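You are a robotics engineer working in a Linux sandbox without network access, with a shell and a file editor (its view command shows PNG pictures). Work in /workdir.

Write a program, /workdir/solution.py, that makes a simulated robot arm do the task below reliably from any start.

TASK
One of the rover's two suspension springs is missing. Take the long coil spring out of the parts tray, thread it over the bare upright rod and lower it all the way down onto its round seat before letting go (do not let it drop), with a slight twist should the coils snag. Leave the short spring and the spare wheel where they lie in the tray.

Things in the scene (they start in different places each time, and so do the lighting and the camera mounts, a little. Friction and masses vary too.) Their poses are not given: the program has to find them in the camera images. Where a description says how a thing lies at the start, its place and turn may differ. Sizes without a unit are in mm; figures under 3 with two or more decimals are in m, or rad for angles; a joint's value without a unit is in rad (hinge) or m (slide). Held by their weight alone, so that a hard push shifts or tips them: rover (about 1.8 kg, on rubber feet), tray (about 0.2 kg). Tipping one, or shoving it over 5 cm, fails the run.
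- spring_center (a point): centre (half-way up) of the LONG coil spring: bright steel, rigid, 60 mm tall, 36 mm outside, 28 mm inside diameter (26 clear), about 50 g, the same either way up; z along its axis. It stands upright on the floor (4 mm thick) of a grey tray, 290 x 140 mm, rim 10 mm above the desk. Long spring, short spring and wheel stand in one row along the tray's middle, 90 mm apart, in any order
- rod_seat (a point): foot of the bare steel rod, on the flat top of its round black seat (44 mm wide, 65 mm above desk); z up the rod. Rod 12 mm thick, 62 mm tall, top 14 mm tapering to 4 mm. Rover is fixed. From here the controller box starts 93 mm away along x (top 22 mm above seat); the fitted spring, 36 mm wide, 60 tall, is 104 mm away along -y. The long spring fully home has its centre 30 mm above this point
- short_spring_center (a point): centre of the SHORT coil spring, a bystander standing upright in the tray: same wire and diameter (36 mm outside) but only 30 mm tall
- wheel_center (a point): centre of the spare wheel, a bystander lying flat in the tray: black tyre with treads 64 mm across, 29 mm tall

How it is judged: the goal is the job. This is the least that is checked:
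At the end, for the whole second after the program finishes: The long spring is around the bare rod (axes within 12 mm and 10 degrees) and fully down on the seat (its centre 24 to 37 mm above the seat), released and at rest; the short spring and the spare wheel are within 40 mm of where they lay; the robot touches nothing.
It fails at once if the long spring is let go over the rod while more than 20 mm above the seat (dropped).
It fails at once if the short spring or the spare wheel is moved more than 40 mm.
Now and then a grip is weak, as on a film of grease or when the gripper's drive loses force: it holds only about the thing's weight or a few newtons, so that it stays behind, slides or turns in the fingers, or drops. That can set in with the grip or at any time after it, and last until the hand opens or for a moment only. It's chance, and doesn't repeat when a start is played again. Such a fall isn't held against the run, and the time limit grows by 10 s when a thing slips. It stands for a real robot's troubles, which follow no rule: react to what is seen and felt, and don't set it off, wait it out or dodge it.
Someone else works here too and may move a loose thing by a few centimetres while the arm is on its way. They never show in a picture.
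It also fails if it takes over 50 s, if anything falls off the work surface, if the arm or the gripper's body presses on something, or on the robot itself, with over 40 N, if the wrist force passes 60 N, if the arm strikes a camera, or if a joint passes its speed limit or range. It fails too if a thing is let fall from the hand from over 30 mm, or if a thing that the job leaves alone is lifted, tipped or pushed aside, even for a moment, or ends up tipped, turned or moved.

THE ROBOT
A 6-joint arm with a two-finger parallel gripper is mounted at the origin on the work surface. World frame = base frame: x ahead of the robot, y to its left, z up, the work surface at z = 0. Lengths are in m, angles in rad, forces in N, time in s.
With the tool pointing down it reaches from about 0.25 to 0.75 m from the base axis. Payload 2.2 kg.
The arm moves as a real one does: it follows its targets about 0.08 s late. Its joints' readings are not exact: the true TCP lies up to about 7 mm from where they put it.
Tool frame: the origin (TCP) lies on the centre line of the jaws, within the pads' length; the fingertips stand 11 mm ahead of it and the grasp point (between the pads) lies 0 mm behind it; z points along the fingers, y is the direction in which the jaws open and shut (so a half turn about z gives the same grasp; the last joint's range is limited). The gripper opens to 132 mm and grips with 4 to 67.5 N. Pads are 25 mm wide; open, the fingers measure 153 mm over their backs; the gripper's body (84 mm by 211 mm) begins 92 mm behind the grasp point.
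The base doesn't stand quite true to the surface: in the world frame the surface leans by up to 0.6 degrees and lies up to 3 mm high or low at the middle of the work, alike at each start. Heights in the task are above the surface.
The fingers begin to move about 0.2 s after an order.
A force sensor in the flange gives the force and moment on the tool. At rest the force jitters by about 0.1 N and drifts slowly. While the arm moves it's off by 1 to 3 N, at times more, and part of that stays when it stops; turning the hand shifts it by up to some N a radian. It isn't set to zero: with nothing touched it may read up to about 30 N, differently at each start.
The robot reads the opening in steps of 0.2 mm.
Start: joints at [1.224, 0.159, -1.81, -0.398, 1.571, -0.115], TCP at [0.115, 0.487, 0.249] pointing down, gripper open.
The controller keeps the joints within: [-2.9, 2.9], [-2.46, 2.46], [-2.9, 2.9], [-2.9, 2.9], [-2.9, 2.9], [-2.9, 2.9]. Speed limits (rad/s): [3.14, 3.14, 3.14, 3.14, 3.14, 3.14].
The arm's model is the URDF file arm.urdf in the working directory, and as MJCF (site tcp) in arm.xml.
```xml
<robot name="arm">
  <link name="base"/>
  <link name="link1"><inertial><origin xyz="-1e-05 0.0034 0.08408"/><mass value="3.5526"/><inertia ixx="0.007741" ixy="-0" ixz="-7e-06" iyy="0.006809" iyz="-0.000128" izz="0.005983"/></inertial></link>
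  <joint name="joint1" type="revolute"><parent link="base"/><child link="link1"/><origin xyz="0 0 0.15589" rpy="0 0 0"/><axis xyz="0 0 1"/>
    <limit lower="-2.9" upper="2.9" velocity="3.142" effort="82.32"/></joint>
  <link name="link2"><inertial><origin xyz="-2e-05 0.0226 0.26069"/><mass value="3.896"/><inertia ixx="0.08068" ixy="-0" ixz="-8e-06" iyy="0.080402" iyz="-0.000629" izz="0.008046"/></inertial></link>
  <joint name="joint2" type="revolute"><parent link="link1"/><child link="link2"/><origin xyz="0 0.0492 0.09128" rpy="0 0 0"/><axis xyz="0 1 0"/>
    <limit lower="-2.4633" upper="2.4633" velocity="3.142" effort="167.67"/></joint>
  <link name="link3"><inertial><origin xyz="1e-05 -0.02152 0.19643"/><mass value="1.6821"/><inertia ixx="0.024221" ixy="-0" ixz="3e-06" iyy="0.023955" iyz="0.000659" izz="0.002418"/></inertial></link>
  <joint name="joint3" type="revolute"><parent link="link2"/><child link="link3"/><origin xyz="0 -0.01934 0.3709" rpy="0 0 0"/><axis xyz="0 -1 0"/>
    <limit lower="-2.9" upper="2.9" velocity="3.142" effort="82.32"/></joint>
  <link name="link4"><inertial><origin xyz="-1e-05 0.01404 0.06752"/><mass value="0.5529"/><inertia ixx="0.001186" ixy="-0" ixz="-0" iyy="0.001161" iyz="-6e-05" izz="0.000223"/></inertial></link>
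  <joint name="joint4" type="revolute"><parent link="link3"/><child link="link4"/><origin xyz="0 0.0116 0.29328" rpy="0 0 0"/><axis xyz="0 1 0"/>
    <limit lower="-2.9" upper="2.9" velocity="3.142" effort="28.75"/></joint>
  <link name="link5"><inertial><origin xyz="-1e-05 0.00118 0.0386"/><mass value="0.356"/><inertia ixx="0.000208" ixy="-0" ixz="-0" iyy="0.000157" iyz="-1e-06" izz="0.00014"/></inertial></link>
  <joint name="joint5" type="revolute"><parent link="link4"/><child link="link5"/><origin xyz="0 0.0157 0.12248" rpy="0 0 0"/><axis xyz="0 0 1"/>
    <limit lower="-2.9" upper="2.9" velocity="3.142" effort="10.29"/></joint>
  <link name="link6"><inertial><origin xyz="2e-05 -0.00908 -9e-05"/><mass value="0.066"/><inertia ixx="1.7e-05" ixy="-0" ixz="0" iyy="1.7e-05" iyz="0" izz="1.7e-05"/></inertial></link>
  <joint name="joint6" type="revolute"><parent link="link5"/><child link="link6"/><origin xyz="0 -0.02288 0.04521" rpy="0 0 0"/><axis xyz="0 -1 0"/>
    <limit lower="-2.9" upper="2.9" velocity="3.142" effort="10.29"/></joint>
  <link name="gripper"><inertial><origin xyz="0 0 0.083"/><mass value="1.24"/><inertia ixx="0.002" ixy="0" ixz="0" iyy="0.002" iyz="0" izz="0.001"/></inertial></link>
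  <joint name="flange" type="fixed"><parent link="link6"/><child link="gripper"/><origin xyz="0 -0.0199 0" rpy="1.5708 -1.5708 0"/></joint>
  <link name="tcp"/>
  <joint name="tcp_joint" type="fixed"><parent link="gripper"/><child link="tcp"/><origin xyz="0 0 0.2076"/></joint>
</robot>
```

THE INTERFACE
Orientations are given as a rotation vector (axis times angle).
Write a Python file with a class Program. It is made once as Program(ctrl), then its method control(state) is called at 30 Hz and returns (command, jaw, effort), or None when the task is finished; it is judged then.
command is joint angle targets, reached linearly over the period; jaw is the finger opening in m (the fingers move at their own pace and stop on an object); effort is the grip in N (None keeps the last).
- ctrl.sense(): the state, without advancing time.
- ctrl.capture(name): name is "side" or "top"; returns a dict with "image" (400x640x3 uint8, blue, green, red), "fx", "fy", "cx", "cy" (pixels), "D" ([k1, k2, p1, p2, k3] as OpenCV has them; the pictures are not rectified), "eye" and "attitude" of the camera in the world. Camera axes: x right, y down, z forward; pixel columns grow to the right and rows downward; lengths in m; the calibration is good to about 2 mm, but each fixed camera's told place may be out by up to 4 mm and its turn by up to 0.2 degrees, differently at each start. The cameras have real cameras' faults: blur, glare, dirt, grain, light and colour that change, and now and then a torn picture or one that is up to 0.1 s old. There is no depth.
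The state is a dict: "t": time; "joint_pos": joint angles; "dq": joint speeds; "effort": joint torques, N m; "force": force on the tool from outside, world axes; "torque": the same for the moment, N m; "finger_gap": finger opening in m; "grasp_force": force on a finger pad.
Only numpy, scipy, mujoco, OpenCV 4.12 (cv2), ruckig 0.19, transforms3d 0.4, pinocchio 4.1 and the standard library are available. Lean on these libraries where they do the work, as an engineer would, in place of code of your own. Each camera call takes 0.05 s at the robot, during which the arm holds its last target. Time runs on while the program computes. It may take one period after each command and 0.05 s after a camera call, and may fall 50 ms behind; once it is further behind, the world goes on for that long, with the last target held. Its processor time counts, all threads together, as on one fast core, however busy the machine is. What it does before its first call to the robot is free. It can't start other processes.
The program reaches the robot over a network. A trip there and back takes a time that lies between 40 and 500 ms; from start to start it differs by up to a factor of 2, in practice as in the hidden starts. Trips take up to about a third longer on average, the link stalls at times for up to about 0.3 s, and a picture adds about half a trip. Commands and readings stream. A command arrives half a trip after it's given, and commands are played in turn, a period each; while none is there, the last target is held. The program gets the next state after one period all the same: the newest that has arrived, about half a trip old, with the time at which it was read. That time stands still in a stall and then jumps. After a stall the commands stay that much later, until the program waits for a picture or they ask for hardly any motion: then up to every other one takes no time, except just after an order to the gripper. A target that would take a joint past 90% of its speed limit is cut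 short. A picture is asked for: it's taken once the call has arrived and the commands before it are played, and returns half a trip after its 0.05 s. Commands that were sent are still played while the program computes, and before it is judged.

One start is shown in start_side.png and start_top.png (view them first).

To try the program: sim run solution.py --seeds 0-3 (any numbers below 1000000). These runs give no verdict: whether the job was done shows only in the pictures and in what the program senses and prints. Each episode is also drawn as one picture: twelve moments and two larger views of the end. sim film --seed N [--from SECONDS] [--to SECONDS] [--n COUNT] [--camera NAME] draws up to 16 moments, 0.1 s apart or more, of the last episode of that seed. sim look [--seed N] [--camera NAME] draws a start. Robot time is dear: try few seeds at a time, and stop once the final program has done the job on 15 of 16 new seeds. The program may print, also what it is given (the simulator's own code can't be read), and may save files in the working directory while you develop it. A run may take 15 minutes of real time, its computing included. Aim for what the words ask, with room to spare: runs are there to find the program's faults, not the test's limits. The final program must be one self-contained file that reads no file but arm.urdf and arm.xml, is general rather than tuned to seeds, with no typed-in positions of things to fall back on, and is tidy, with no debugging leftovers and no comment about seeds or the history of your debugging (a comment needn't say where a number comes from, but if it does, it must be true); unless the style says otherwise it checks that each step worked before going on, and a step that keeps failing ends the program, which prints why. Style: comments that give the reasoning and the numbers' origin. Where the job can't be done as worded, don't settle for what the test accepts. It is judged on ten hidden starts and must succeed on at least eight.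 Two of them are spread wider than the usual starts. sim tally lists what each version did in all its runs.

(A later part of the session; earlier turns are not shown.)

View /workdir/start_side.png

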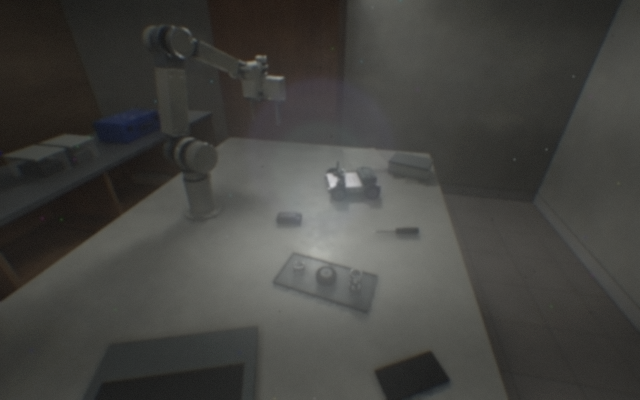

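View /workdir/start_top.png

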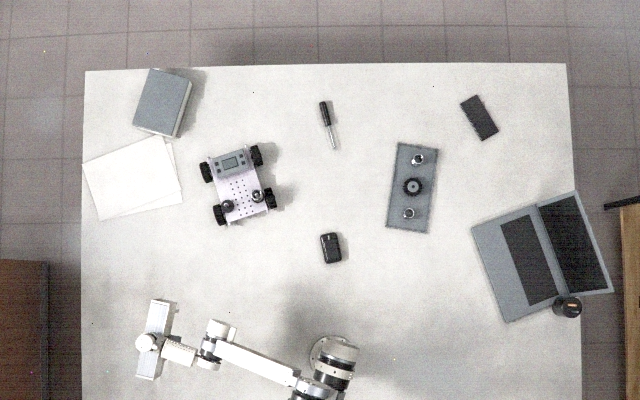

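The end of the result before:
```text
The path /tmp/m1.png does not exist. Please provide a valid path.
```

```bash
cd /workdir; ls pics dev/looks | head -150 | tr '\n' ' '; sim look --seed 5 --camera top
```

```text
dev/looks: top_1.png top_10.png top_11.png top_12.png top_13.png top_14.png top_15.png top_16.png top_17.png top_18.png top_19.png top_2.png top_20.png top_21.png top_22.png top_23.png top_24.png top_25.png top_26.png top_27.png top_28.png top_29.png top_3.png top_30.png top_31.png top_32.png top_33.png top_34.png top_35.png top_36.png top_37.png top_38.png top_39.png top_4.png top_40.png top_41.png top_42.png top_43.png top_44.png top_45.png top_46.png top_47.png top_5.png top_6.png top_7.png top_8.png top_9.png  pics: look_48.png look_49.png look_50.png look_51.png look_52.png look_53.png look_54.png look_55.png look_56.png look_57.png look_58.png look_59.png look_60.png look_61.png look_62.png look_63.png look_64.png look_65.png look_66.png look_67.png look_68.png look_69.png look_70.png look_71.png look_72.png look_73.png look_74.png look_75.png look_76.png look_77.png look_78.png look_79.png look_80.png look_81.png look_82.png look_83.png look_84.png look_85.png look_86.png look_87.png look_88.png look_89.png look_90.png look_91.png look_92.png look_93.png look_94.png look_95.png look_96.png look_97.png look_98.png picture: /workdir/pics/look_99.png
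```

```bash
cd /workdir; for n in $(seq 1 47); do mv dev/looks/top_$n.png pics/look_$n.png; done; for s in $(seq 0 47); do mv pics/look_$((3+2*s)).png dev/looks/top_$s.png;  mv pics/look_$((4+2*s)).png dev/looks/side_$s.png; done; python -c "
import cv2,numpy as np
for k in range(2):
    t=[cv2.imread(f'dev/looks/top_{s}.png')[70:310,130:510] for s in range(24*k,24*k+24)]
    cv2.imwrite(f'/tmp/m{k}.png',np.vstack([np.hstack(t[i*4:i*4+4]) for i in range(6)]))
"
```

View /tmp/m0.png

View /tmp/m1.png

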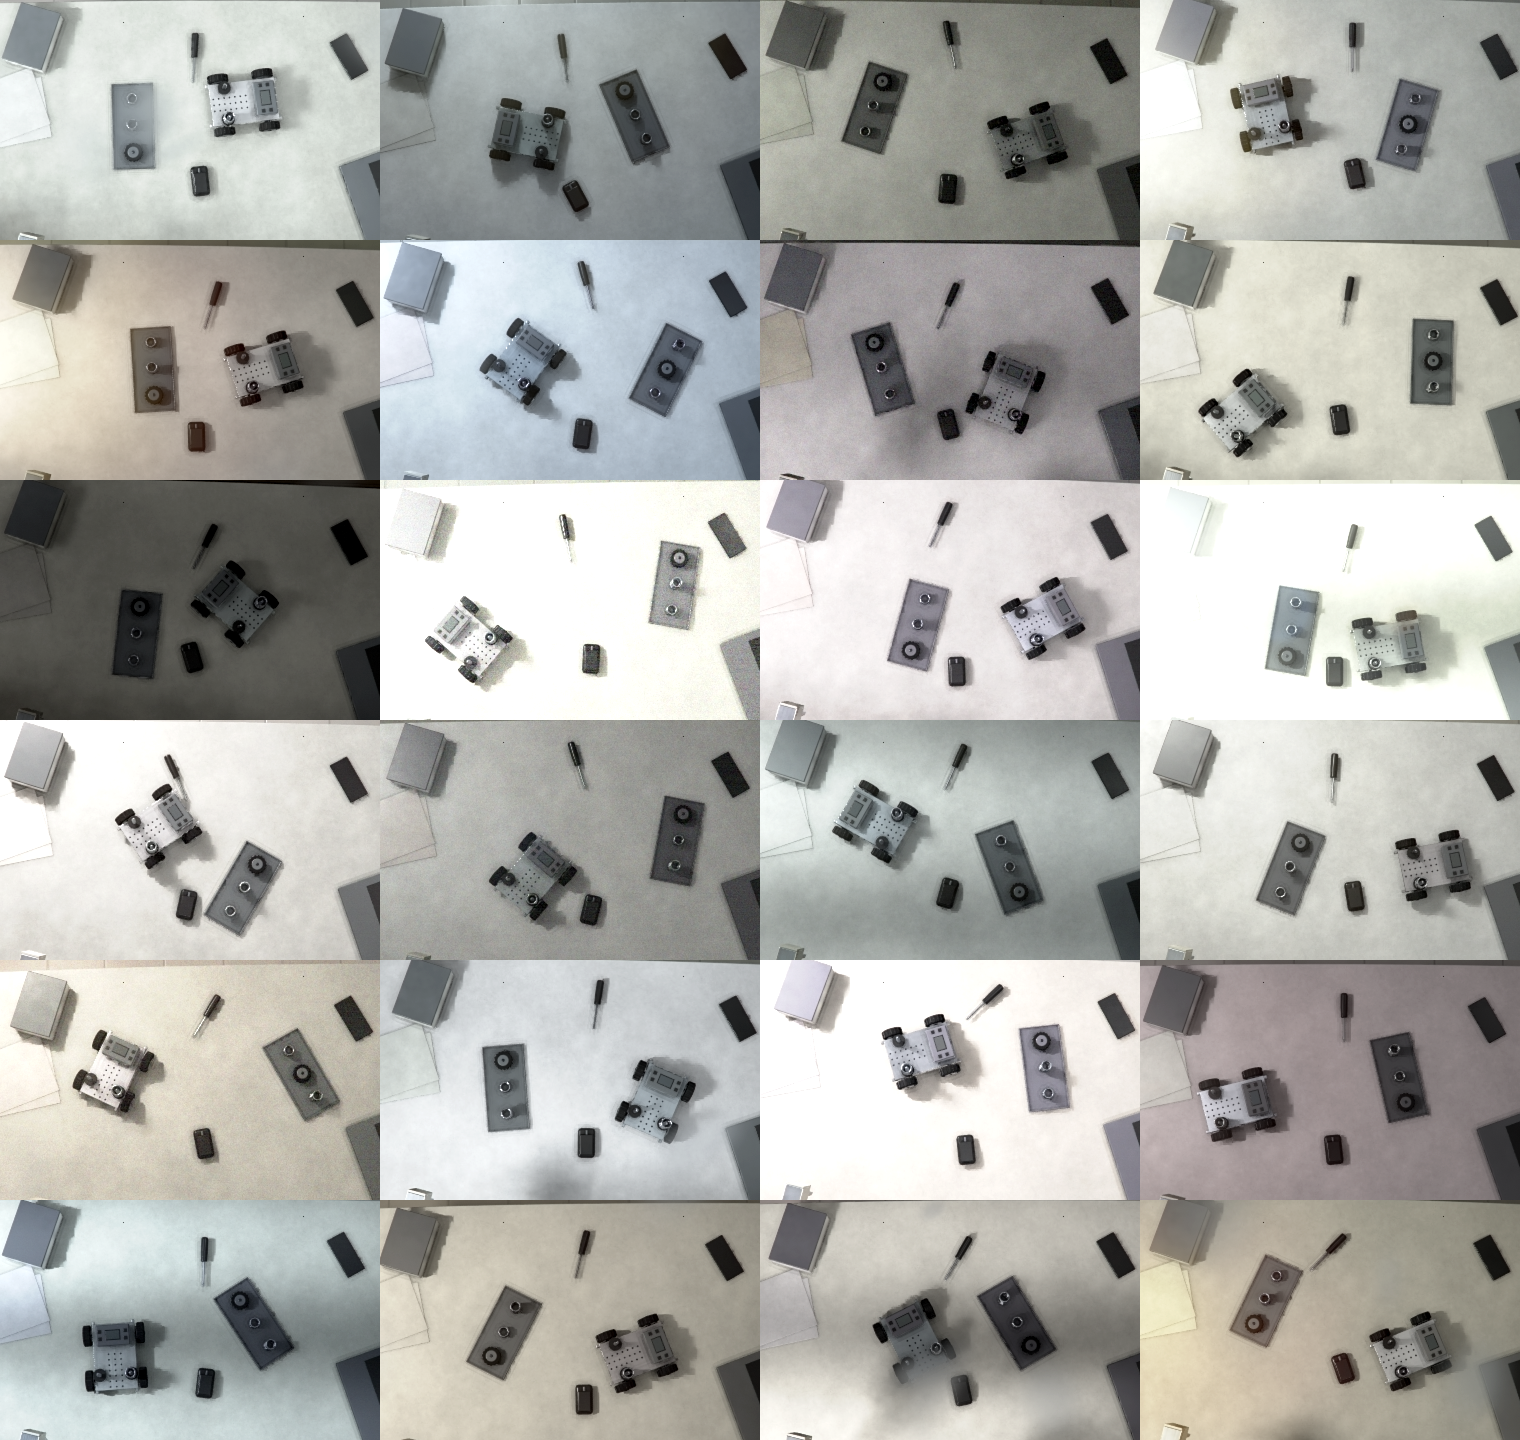

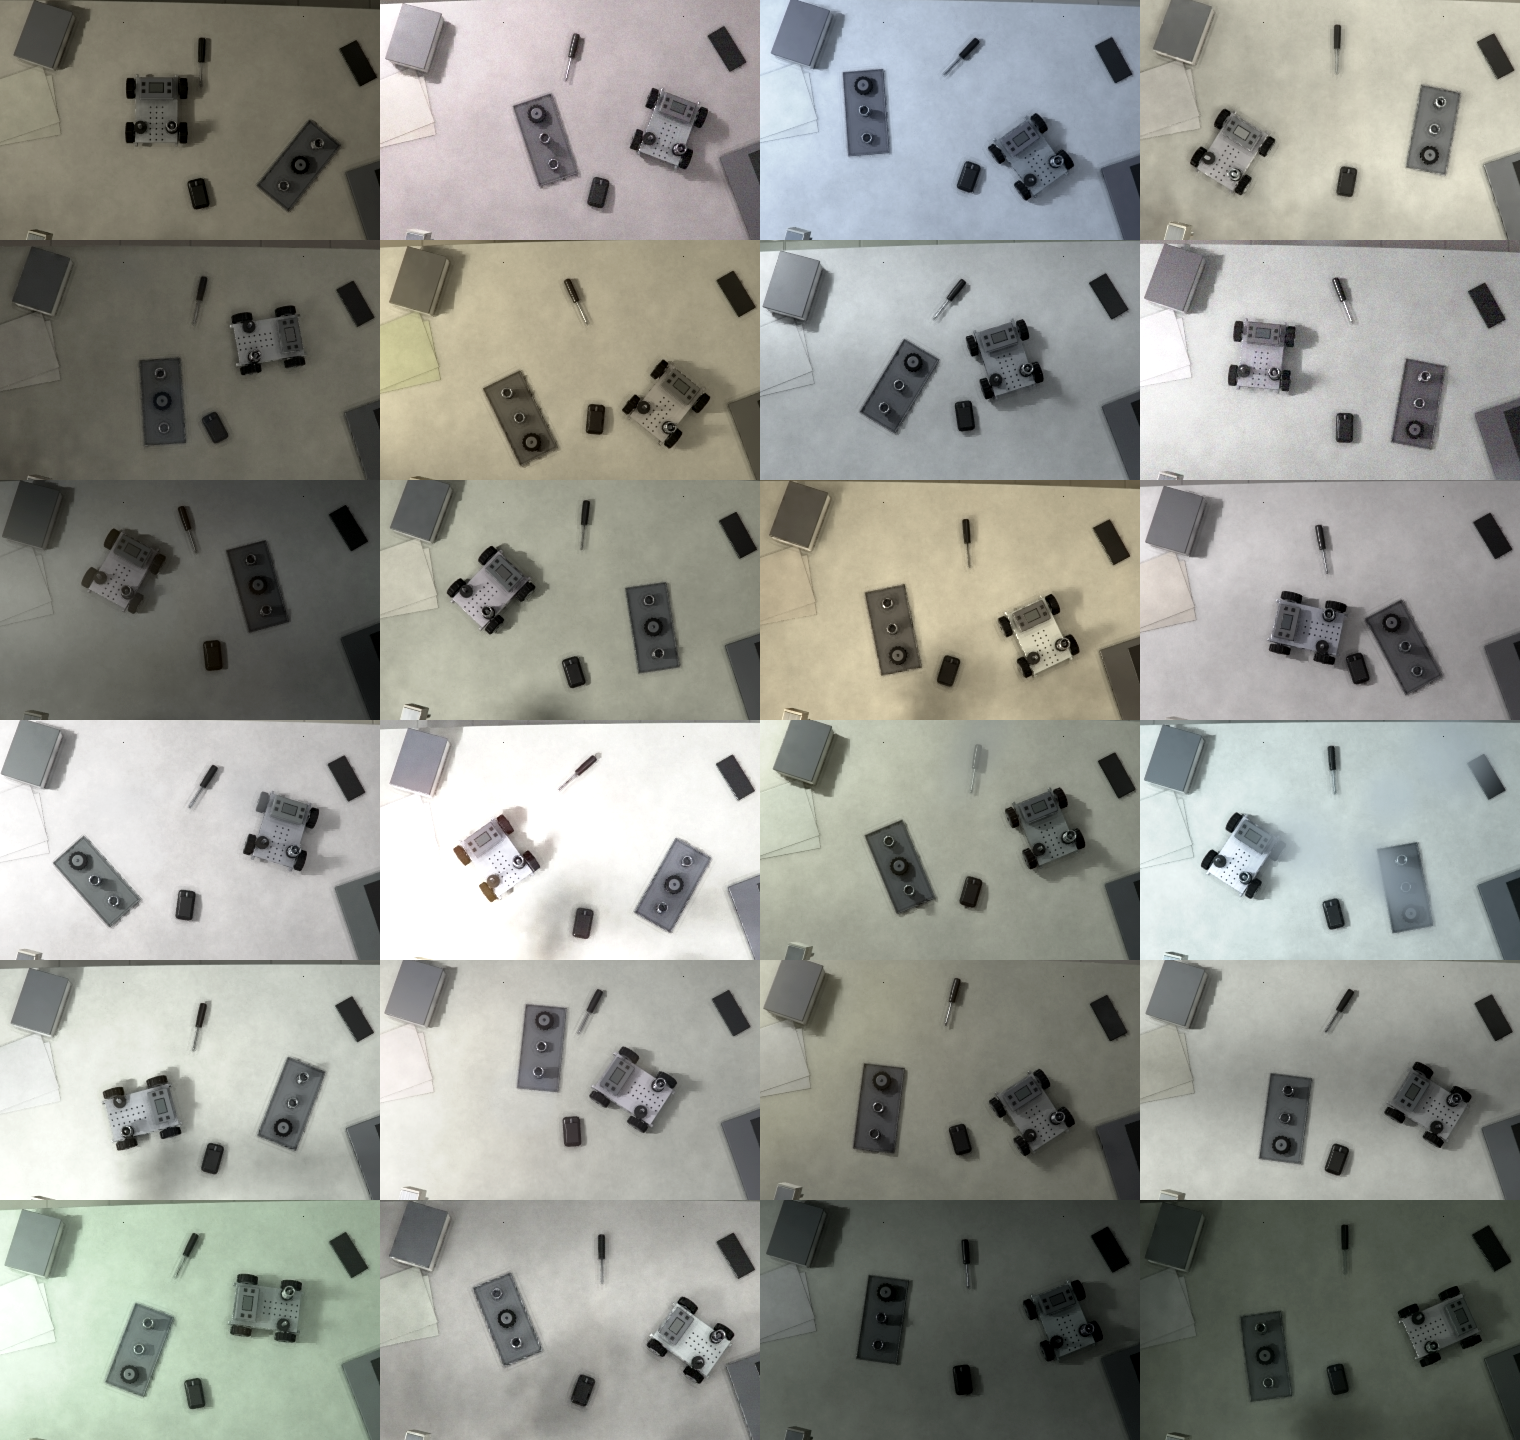

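```bash
cd /workdir; cat > dev/common.py <<'E'
import numpy as np, cv2, pickle, glob
from scipy.spatial.transform import Rotation as Rot
def project(d,P):
    R=Rot.from_rotvec(d['attitude']).as_matrix()
    c=(np.asarray(P)-d['eye'])@R
    x=c[...,0]/c[...,2]; y=c[...,1]/c[...,2]
    k=1+d['D'][0]*(x*x+y*y)
    return np.stack([d['fx']*x*k+d['cx'],d['fy']*y*k+d['cy']],-1)
def ortho(d,c,yaw,hx,hy,res,img=None):
    u=np.arange(-hx,hx+1e-9,res); v=np.arange(-hy,hy+1e-9,res)
    U,V=np.meshgrid(u,v)
    P=np.stack([c[0]+np.cos(yaw)*U-np.sin(yaw)*V,c[1]+np.sin(yaw)*U+np.cos(yaw)*V,0*U+c[2]],-1)
    m=project(d,P).astype(np.float32)
    return cv2.remap(d['image'] if img is None else img,m[...,0],m[...,1],cv2.INTER_CUBIC)
G=[pickle.load(open(f'/workdir/dev/data/g_{t}.pkl','rb')) for t in (43547,270768,230923,336093)]
E
cd dev; python -c "
from common import *
o=[ortho(g[0],(0.5,0,0.065),0,0.25,0.5,0.001,np.mean([x['image'] for x in g[::2]],0).astype(np.uint8)) for g in G]
cv2.imwrite('/tmp/a.png',np.hstack(o))
for g in G: print([x['eye'] for x in g[::2]],[x['image'].mean() for x in g])
print(np.abs(G[0][0]['image'].astype(int)-cv2.imread('looks/top_0.png')).mean())
"
```

View /tmp/a.png

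```text
[array([0.28968677, 0.05437957, 2.25474996]), array([0.28968677, 0.05437957, 2.25474996]), array([0.28968677, 0.05437957, 2.25474996])] [np.float64(170.17066666666668), np.float64(104.68377864583333), np.float64(170.17503385416666), np.float64(98.75565625), np.float64(170.17659505208334), np.float64(103.19722265625)]
[array([0.27475583, 0.06419039, 2.27746733]), array([0.27475583, 0.06419039, 2.27746733]), array([0.27475583, 0.06419039, 2.27746733])] [np.float64(102.7088125), np.float64(65.42489322916667), np.float64(102.70579427083334), np.float64(69.42351171875), np.float64(102.70447526041667), np.float64(67.32517578125)]
[array([0.28444562, 0.08210125, 2.28050423]), array([0.28444562, 0.08210125, 2.28050423]), array([0.28444562, 0.08210125, 2.28050423])] [np.float64(99.11380598958333), np.float64(100.80503776041667), np.float64(99.49021354166666), np.float64(101.47185677083333), np.float64(99.10595442708333), np.float64(99.83499088541667)]
[array([0.29771387, 0.0651781 , 2.28177206]), array([0.29771387, 0.0651781 , 2.28177206]), array([0.29771387, 0.0651781 , 2.28177206])] [np.float64(144.35229296875), np.float64(45.42575), np.float64(144.27408984375), np.float64(47.10264453125), np.float64(144.33302734375), np.float64(46.851654947916664)]
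0.38902734375
```

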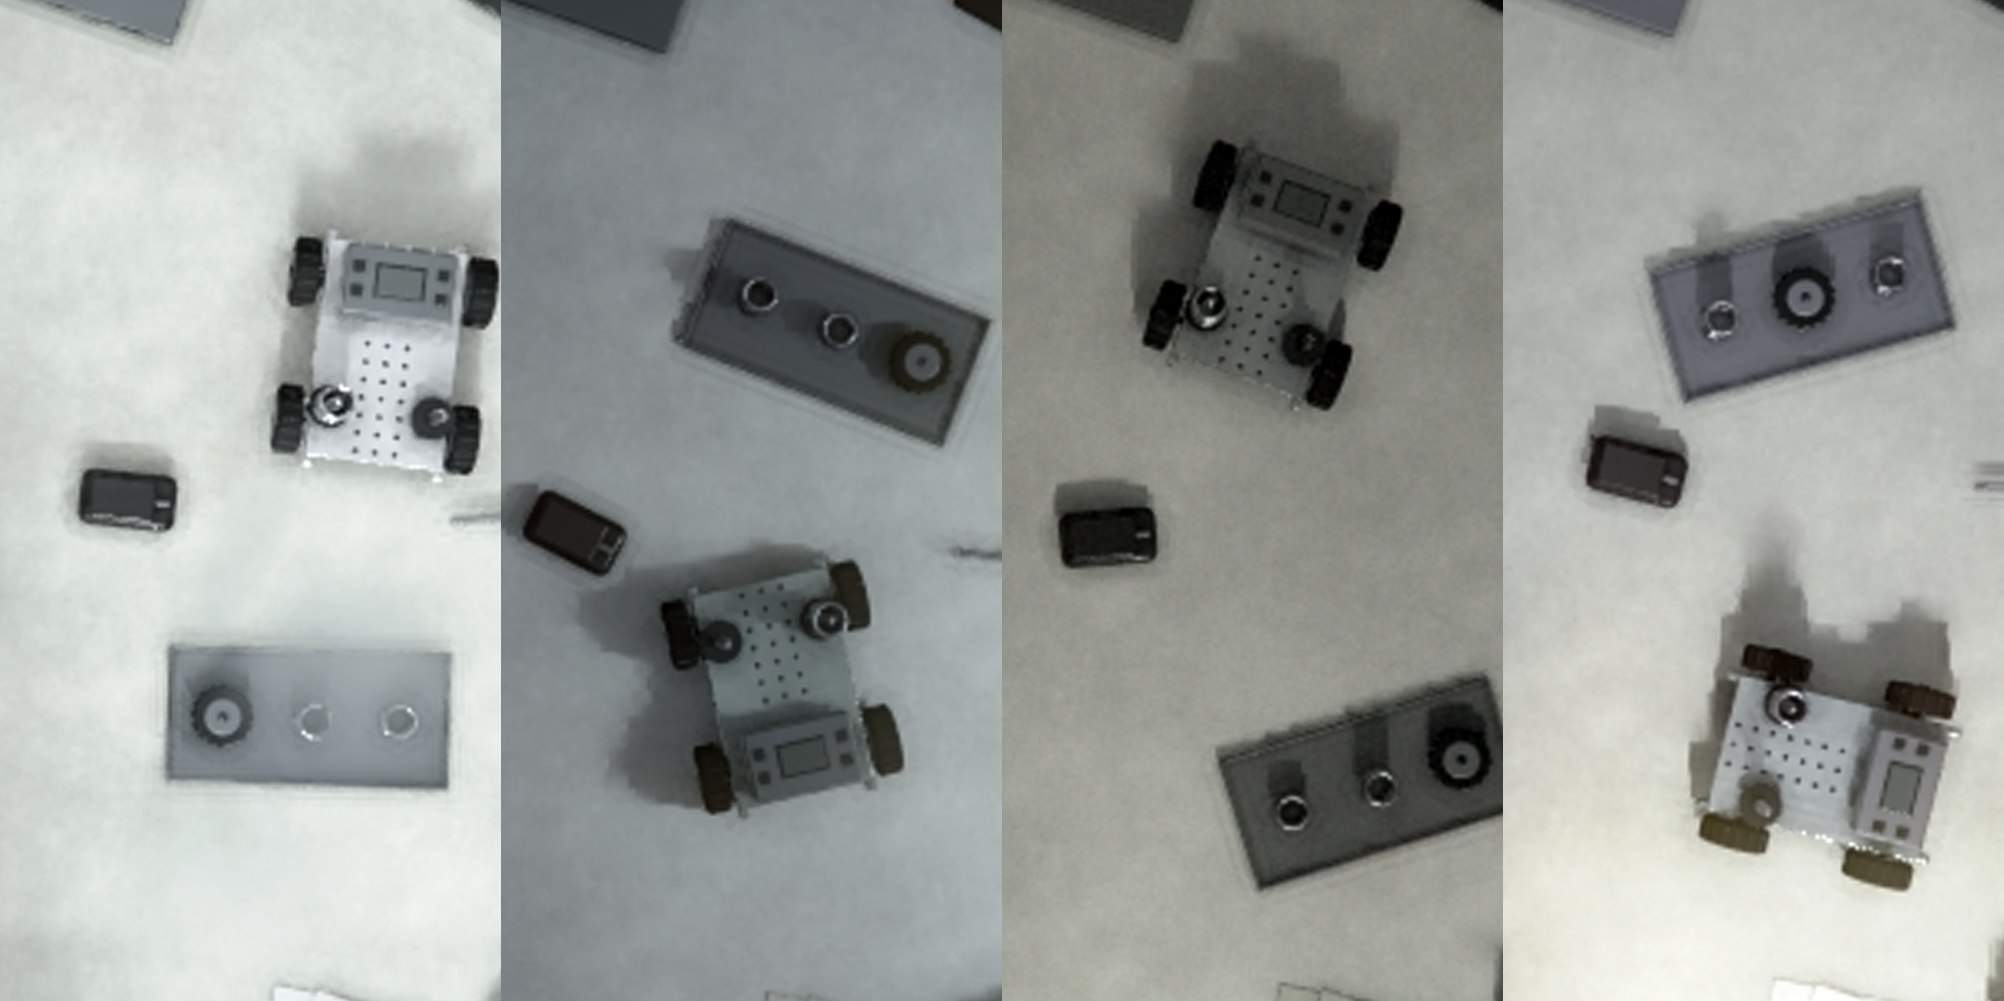

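```bash
cd /workdir/dev; cat > avg.py <<'E'
from common import *
from scipy.optimize import minimize
def feat(im):
    g=im.astype(np.float32).mean(2)
    h=cv2.GaussianBlur(g,(0,0),0.6)-cv2.GaussianBlur(g,(0,0),3)
    return h/np.sqrt(cv2.GaussianBlur(h*h,(0,0),6)+ (0.03*cv2.GaussianBlur(g,(0,0),8))**2+1)
nom=dict(G[1][0]); nom['eye']=np.mean([g[0]['eye'] for g in G],0); nom['attitude']=np.mean([g[0]['attitude'] for g in G],0)
def ctr(p): return (p[0]+0.06*np.cos(p[2])+0.052*np.sin(p[2]),p[1]+0.06*np.sin(p[2])-0.052*np.cos(p[2]),0.065)
p0=(0.25+0.433,-0.5+0.417,np.arctan2(12,103)-np.pi/2)
T=ortho(G[0][0],ctr(p0),p0[2],0.132,0.114,0.003,feat(G[0][0]['image']))
acc=[];out=[]
for s in range(48):
    d=dict(G[s][0]) if s<4 else dict(nom); d['image']=cv2.imread(f'looks/top_{s}.png'); f=feat(d['image'])
    best=(-1,)
    for yaw in np.radians(np.arange(-180,180,4)):
        o=ortho(d,(0.5,0,0.065),yaw,0.6,0.6,0.003,f)
        r=cv2.matchTemplate(o,T,cv2.TM_CCOEFF_NORMED); _,v,_,l=cv2.minMaxLoc(r)
        if v>best[0]:
            u=l[0]*0.003+0.132-0.6; w=l[1]*0.003+0.114-0.6
            best=(v,0.5+np.cos(yaw)*u-np.sin(yaw)*w,np.sin(yaw)*u+np.cos(yaw)*w,yaw)
    fn=lambda p:-cv2.matchTemplate(ortho(d,(p[0],p[1],0.065),p[2],0.132,0.114,0.003,f),T,cv2.TM_CCOEFF_NORMED)[0,0]
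    x0=np.array(best[1:]); r=minimize(fn,x0,method='Nelder-Mead',options=dict(initial_simplex=x0+np.vstack([np.zeros(3),np.diag([.002,.002,.03])]),xatol=1e-4))
    print(s,round(-r.fun,2),r.x.round(3))
    o=ortho(d,(r.x[0],r.x[1],0.065),r.x[2],0.15,0.13,0.00025).astype(np.float32); acc.append(o/o.mean())
a=np.clip(np.mean(acc,0)*150,0,255).astype(np.uint8)
for k in range(-14,15,2):
    cv2.line(a,(600+k*40,0),(600+k*40,15),(0,0,255)); cv2.putText(a,str(k*10+60),(590+k*40,30),0,0.4,(0,0,255))
    cv2.line(a,(0,520+k*40),(15,520+k*40),(0,0,255)); cv2.putText(a,str(k*10-52),(18,525+k*40),0,0.4,(0,0,255))
cv2.imwrite('/tmp/a.png',a)
E
python avg.py
```

View /tmp/a.png

```text
0 1.0 [ 0.638 -0.149 -1.455]
1 0.63 [0.53  0.191 1.347]
2 0.69 [ 0.525 -0.23  -1.23 ]
3 0.66 [0.579 0.271 0.243]
4 0.82 [ 0.551 -0.205 -1.273]
5 0.72 [ 0.573  0.197 -0.632]
6 0.73 [ 0.471 -0.141 -0.39 ]
7 0.72 [ 0.403  0.329 -0.851]
8 0.65 [ 0.562 -0.103  0.846]
9 0.68 [0.444 0.38  0.852]
10 0.72 [ 0.519 -0.27  -1.086]
11 0.72 [ 0.427 -0.156 -1.408]
12 0.74 [ 0.625  0.145 -0.971]
13 0.66 [ 0.458  0.164 -0.706]
14 0.65 [0.636 0.295 1.059]
15 0.69 [ 0.494 -0.304 -1.383]
16 0.76 [ 0.609  0.297 -0.437]
17 0.63 [ 0.508 -0.24  -0.412]
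18 0.61 [ 0.672  0.137 -1.277]
19 0.71 [ 0.496  0.347 -1.32 ]
20 0.73 [0.455 0.29  0.071]
21 0.71 [ 0.469 -0.182 -1.218]
22 0.62 [0.507 0.163 0.459]
23 0.74 [ 0.475 -0.228 -1.185]
24 0.68 [ 0.61   0.154 -0.008]
25 0.64 [ 0.553 -0.286 -0.364]
26 0.56 [ 0.454 -0.222  0.625]
27 0.74 [ 0.472  0.364 -0.55 ]
28 0.89 [ 0.645 -0.222 -1.411]
29 0.71 [ 0.434 -0.277 -0.685]
30 0.62 [ 0.581 -0.136  0.309]
31 0.69 [ 0.592  0.269 -0.102]
32 0.8 [ 0.676  0.264 -0.505]
33 0.75 [ 0.612  0.305 -0.756]
34 0.63 [ 0.459 -0.248  0.439]
35 0.64 [0.48  0.117 1.355]
36 0.59 [ 0.61  -0.261 -0.298]
37 0.69 [0.516 0.288 0.623]
38 0.57 [ 0.618 -0.271  0.396]
39 0.73 [ 0.527  0.328 -0.572]
40 0.67 [ 0.468  0.198 -1.31 ]
41 0.64 [ 0.543 -0.164  0.989]
42 0.62 [ 0.47  -0.226  0.573]
43 0.58 [ 0.493 -0.28   1.011]
44 0.56 [ 0.612 -0.208  1.447]
45 0.6 [ 0.509 -0.356  0.941]
46 0.6 [ 0.577 -0.33   0.387]
47 0.76 [ 0.559 -0.326 -1.166]
```

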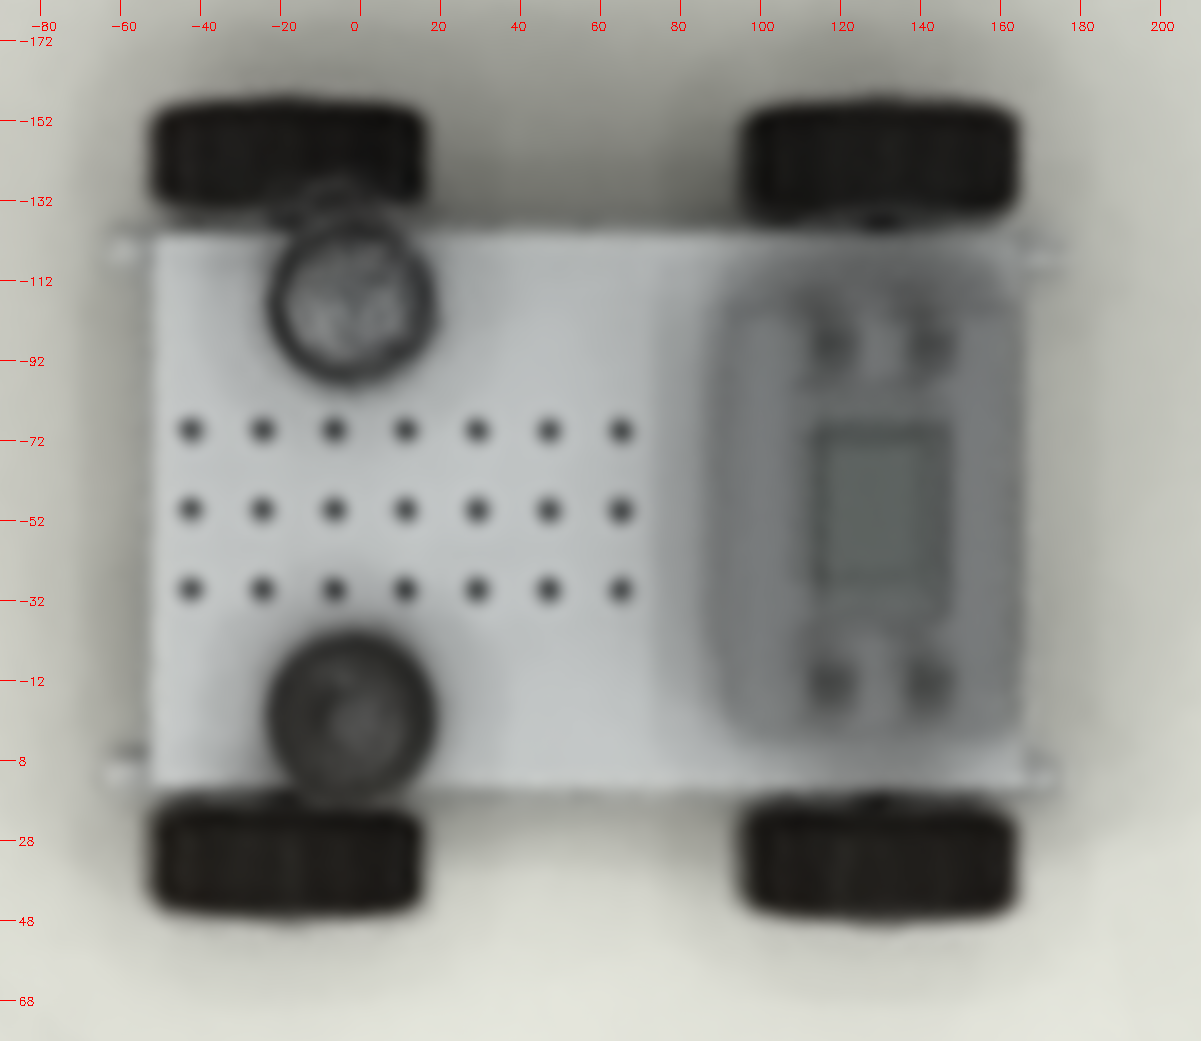

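```bash
cd /workdir/dev; cat >> common.py <<'E'
def nominal(k):
    d=dict(G[1][k]); d['eye']=np.mean([g[k]['eye'] for g in G],0); d['attitude']=np.mean([g[k]['attitude'] for g in G],0); return d
def look(s,k):
    d=dict(G[s][k]) if s<4 else nominal(k); d['image']=cv2.imread(f"/workdir/dev/looks/{['top','side'][k]}_{s}.png"); return d
E
cat > tray.py <<'E'
from common import *
from scipy.optimize import minimize
def hp(g): return cv2.GaussianBlur(g,(0,0),0.6)-cv2.GaussianBlur(g,(0,0),3)
def feat(im):
    g=im.astype(np.float32).mean(2); h=hp(g)
    return h/np.sqrt(cv2.GaussianBlur(h*h,(0,0),6)+ (0.03*cv2.GaussianBlur(g,(0,0),8))**2+1)
U,V=np.meshgrid(np.arange(-165,166,3),np.arange(-90,91,3))
t=np.ones(U.shape,np.float32); t[(abs(U)<=145)&(abs(V)<=70)]=0.4; t[(abs(U)<=141)&(abs(V)<=66)]=0.55
T=hp(t)
res=[];acc={};crops=[];tops=[]
for s in range(48):
    d=look(s,0); f=feat(d['image']); best=(-1,)
    for yaw in np.radians(np.arange(-90,90,3)):
        o=ortho(d,(0.5,0,0.008),yaw,0.6,0.6,0.003,f)
        r=cv2.matchTemplate(o,T,cv2.TM_CCOEFF_NORMED); _,v,_,l=cv2.minMaxLoc(r)
        if v>best[0]:
            u=l[0]*0.003+0.165-0.6; w=l[1]*0.003+0.09-0.6
            best=(v,0.5+np.cos(yaw)*u-np.sin(yaw)*w,np.sin(yaw)*u+np.cos(yaw)*w,yaw)
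    fn=lambda p:-cv2.matchTemplate(ortho(d,(p[0],p[1],0.008),p[2],0.165,0.09,0.003,f),T,cv2.TM_CCOEFF_NORMED)[0,0]
    x0=np.array(best[1:]); r=minimize(fn,x0,method='Nelder-Mead',options=dict(initial_simplex=x0+np.vstack([np.zeros(3),np.diag([.002,.002,.03])]),xatol=1e-4))
    print(s,round(-r.fun,2),r.x.round(3)); res.append(r.x)
    n=lambda o:cv2.normalize(o,None,0,255,cv2.NORM_MINMAX)
    tops.append(n(ortho(d,(r.x[0],r.x[1],0.008),r.x[2],0.155,0.08,0.0008)))
    sd=look(s,1); u,v=project(sd,[r.x[0],r.x[1],0.02]).astype(int)
    crops.append(cv2.resize(n(sd['image'][v-36:v+36,u-62:u+62]),None,fx=3,fy=3,interpolation=cv2.INTER_CUBIC))
np.save('trays.npy',res)
for k in range(2):
    cv2.imwrite(f'/tmp/m{k}.png',np.vstack([np.hstack(crops[24*k+i*4:24*k+i*4+4]) for i in range(6)]))
cv2.imwrite(f'/tmp/a.png',np.vstack([np.hstack(tops[i*4:i*4+4]) for i in range(6)]))
E
python tray.py
```

View /tmp/a.png

View /tmp/m0.png

View /tmp/m1.png

```text
0 0.71 [0.565 0.221 0.03 ]
1 0.69 [ 0.591 -0.174  0.37 ]
2 0.61 [ 0.629  0.286 -0.3  ]
3 0.57 [ 0.555 -0.209 -0.271]
4 0.56 [0.548 0.164 0.075]
5 0.64 [ 0.548 -0.285 -0.468]
6 0.68 [0.55  0.268 0.307]
7 0.71 [ 0.576 -0.306 -0.041]
8 0.72 [ 0.465  0.218 -0.1  ]
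9 0.6 [ 0.633 -0.317 -0.164]
10 0.64 [ 0.495  0.146 -0.258]
11 0.62 [ 0.477  0.166 -0.159]
12 0.6 [ 0.417 -0.14  -0.526]
13 0.68 [ 0.579 -0.325 -0.191]
14 0.65 [ 0.488 -0.159  0.353]
15 0.68 [ 0.484  0.171 -0.37 ]
16 0.67 [ 0.6   -0.338  0.514]
17 0.7 [0.554 0.257 0.085]
18 0.61 [ 0.623 -0.28   0.112]
19 0.67 [ 0.591 -0.194  0.22 ]
20 0.65 [ 0.57  -0.177  0.573]
21 0.67 [ 0.536  0.262 -0.46 ]
22 0.68 [ 0.572 -0.185  0.526]
23 0.65 [ 0.646  0.257 -0.426]
24 0.65 [ 0.427 -0.329 -0.684]
25 0.63 [0.512 0.122 0.325]
26 0.67 [0.606 0.325 0.09 ]
27 0.7 [ 0.548 -0.31  -0.198]
28 0.7 [0.44  0.133 0.069]
29 0.63 [0.384 0.206 0.46 ]
30 0.6 [ 0.491  0.209 -0.534]
31 0.6 [ 0.433 -0.259 -0.182]
32 0.66 [ 0.63  -0.188  0.265]
33 0.62 [ 0.489 -0.239  0.149]
34 0.7 [0.479 0.232 0.212]
35 0.58 [ 0.421 -0.209  0.486]
36 0.64 [0.44  0.354 0.737]
37 0.7 [ 0.429 -0.308 -0.52 ]
38 0.65 [0.489 0.209 0.404]
39 0.69 [ 0.421 -0.212  0.182]
40 0.68 [ 0.502 -0.304 -0.38 ]
41 0.65 [ 0.691  0.136 -0.095]
42 0.49 [ 0.484  0.279 -0.114]
43 0.6 [ 0.45   0.189 -0.122]
44 0.59 [ 0.479  0.208 -0.35 ]
45 0.63 [0.583 0.252 0.393]
46 0.56 [ 0.582  0.267 -0.126]
47 0.63 [0.458 0.256 0.143]
```

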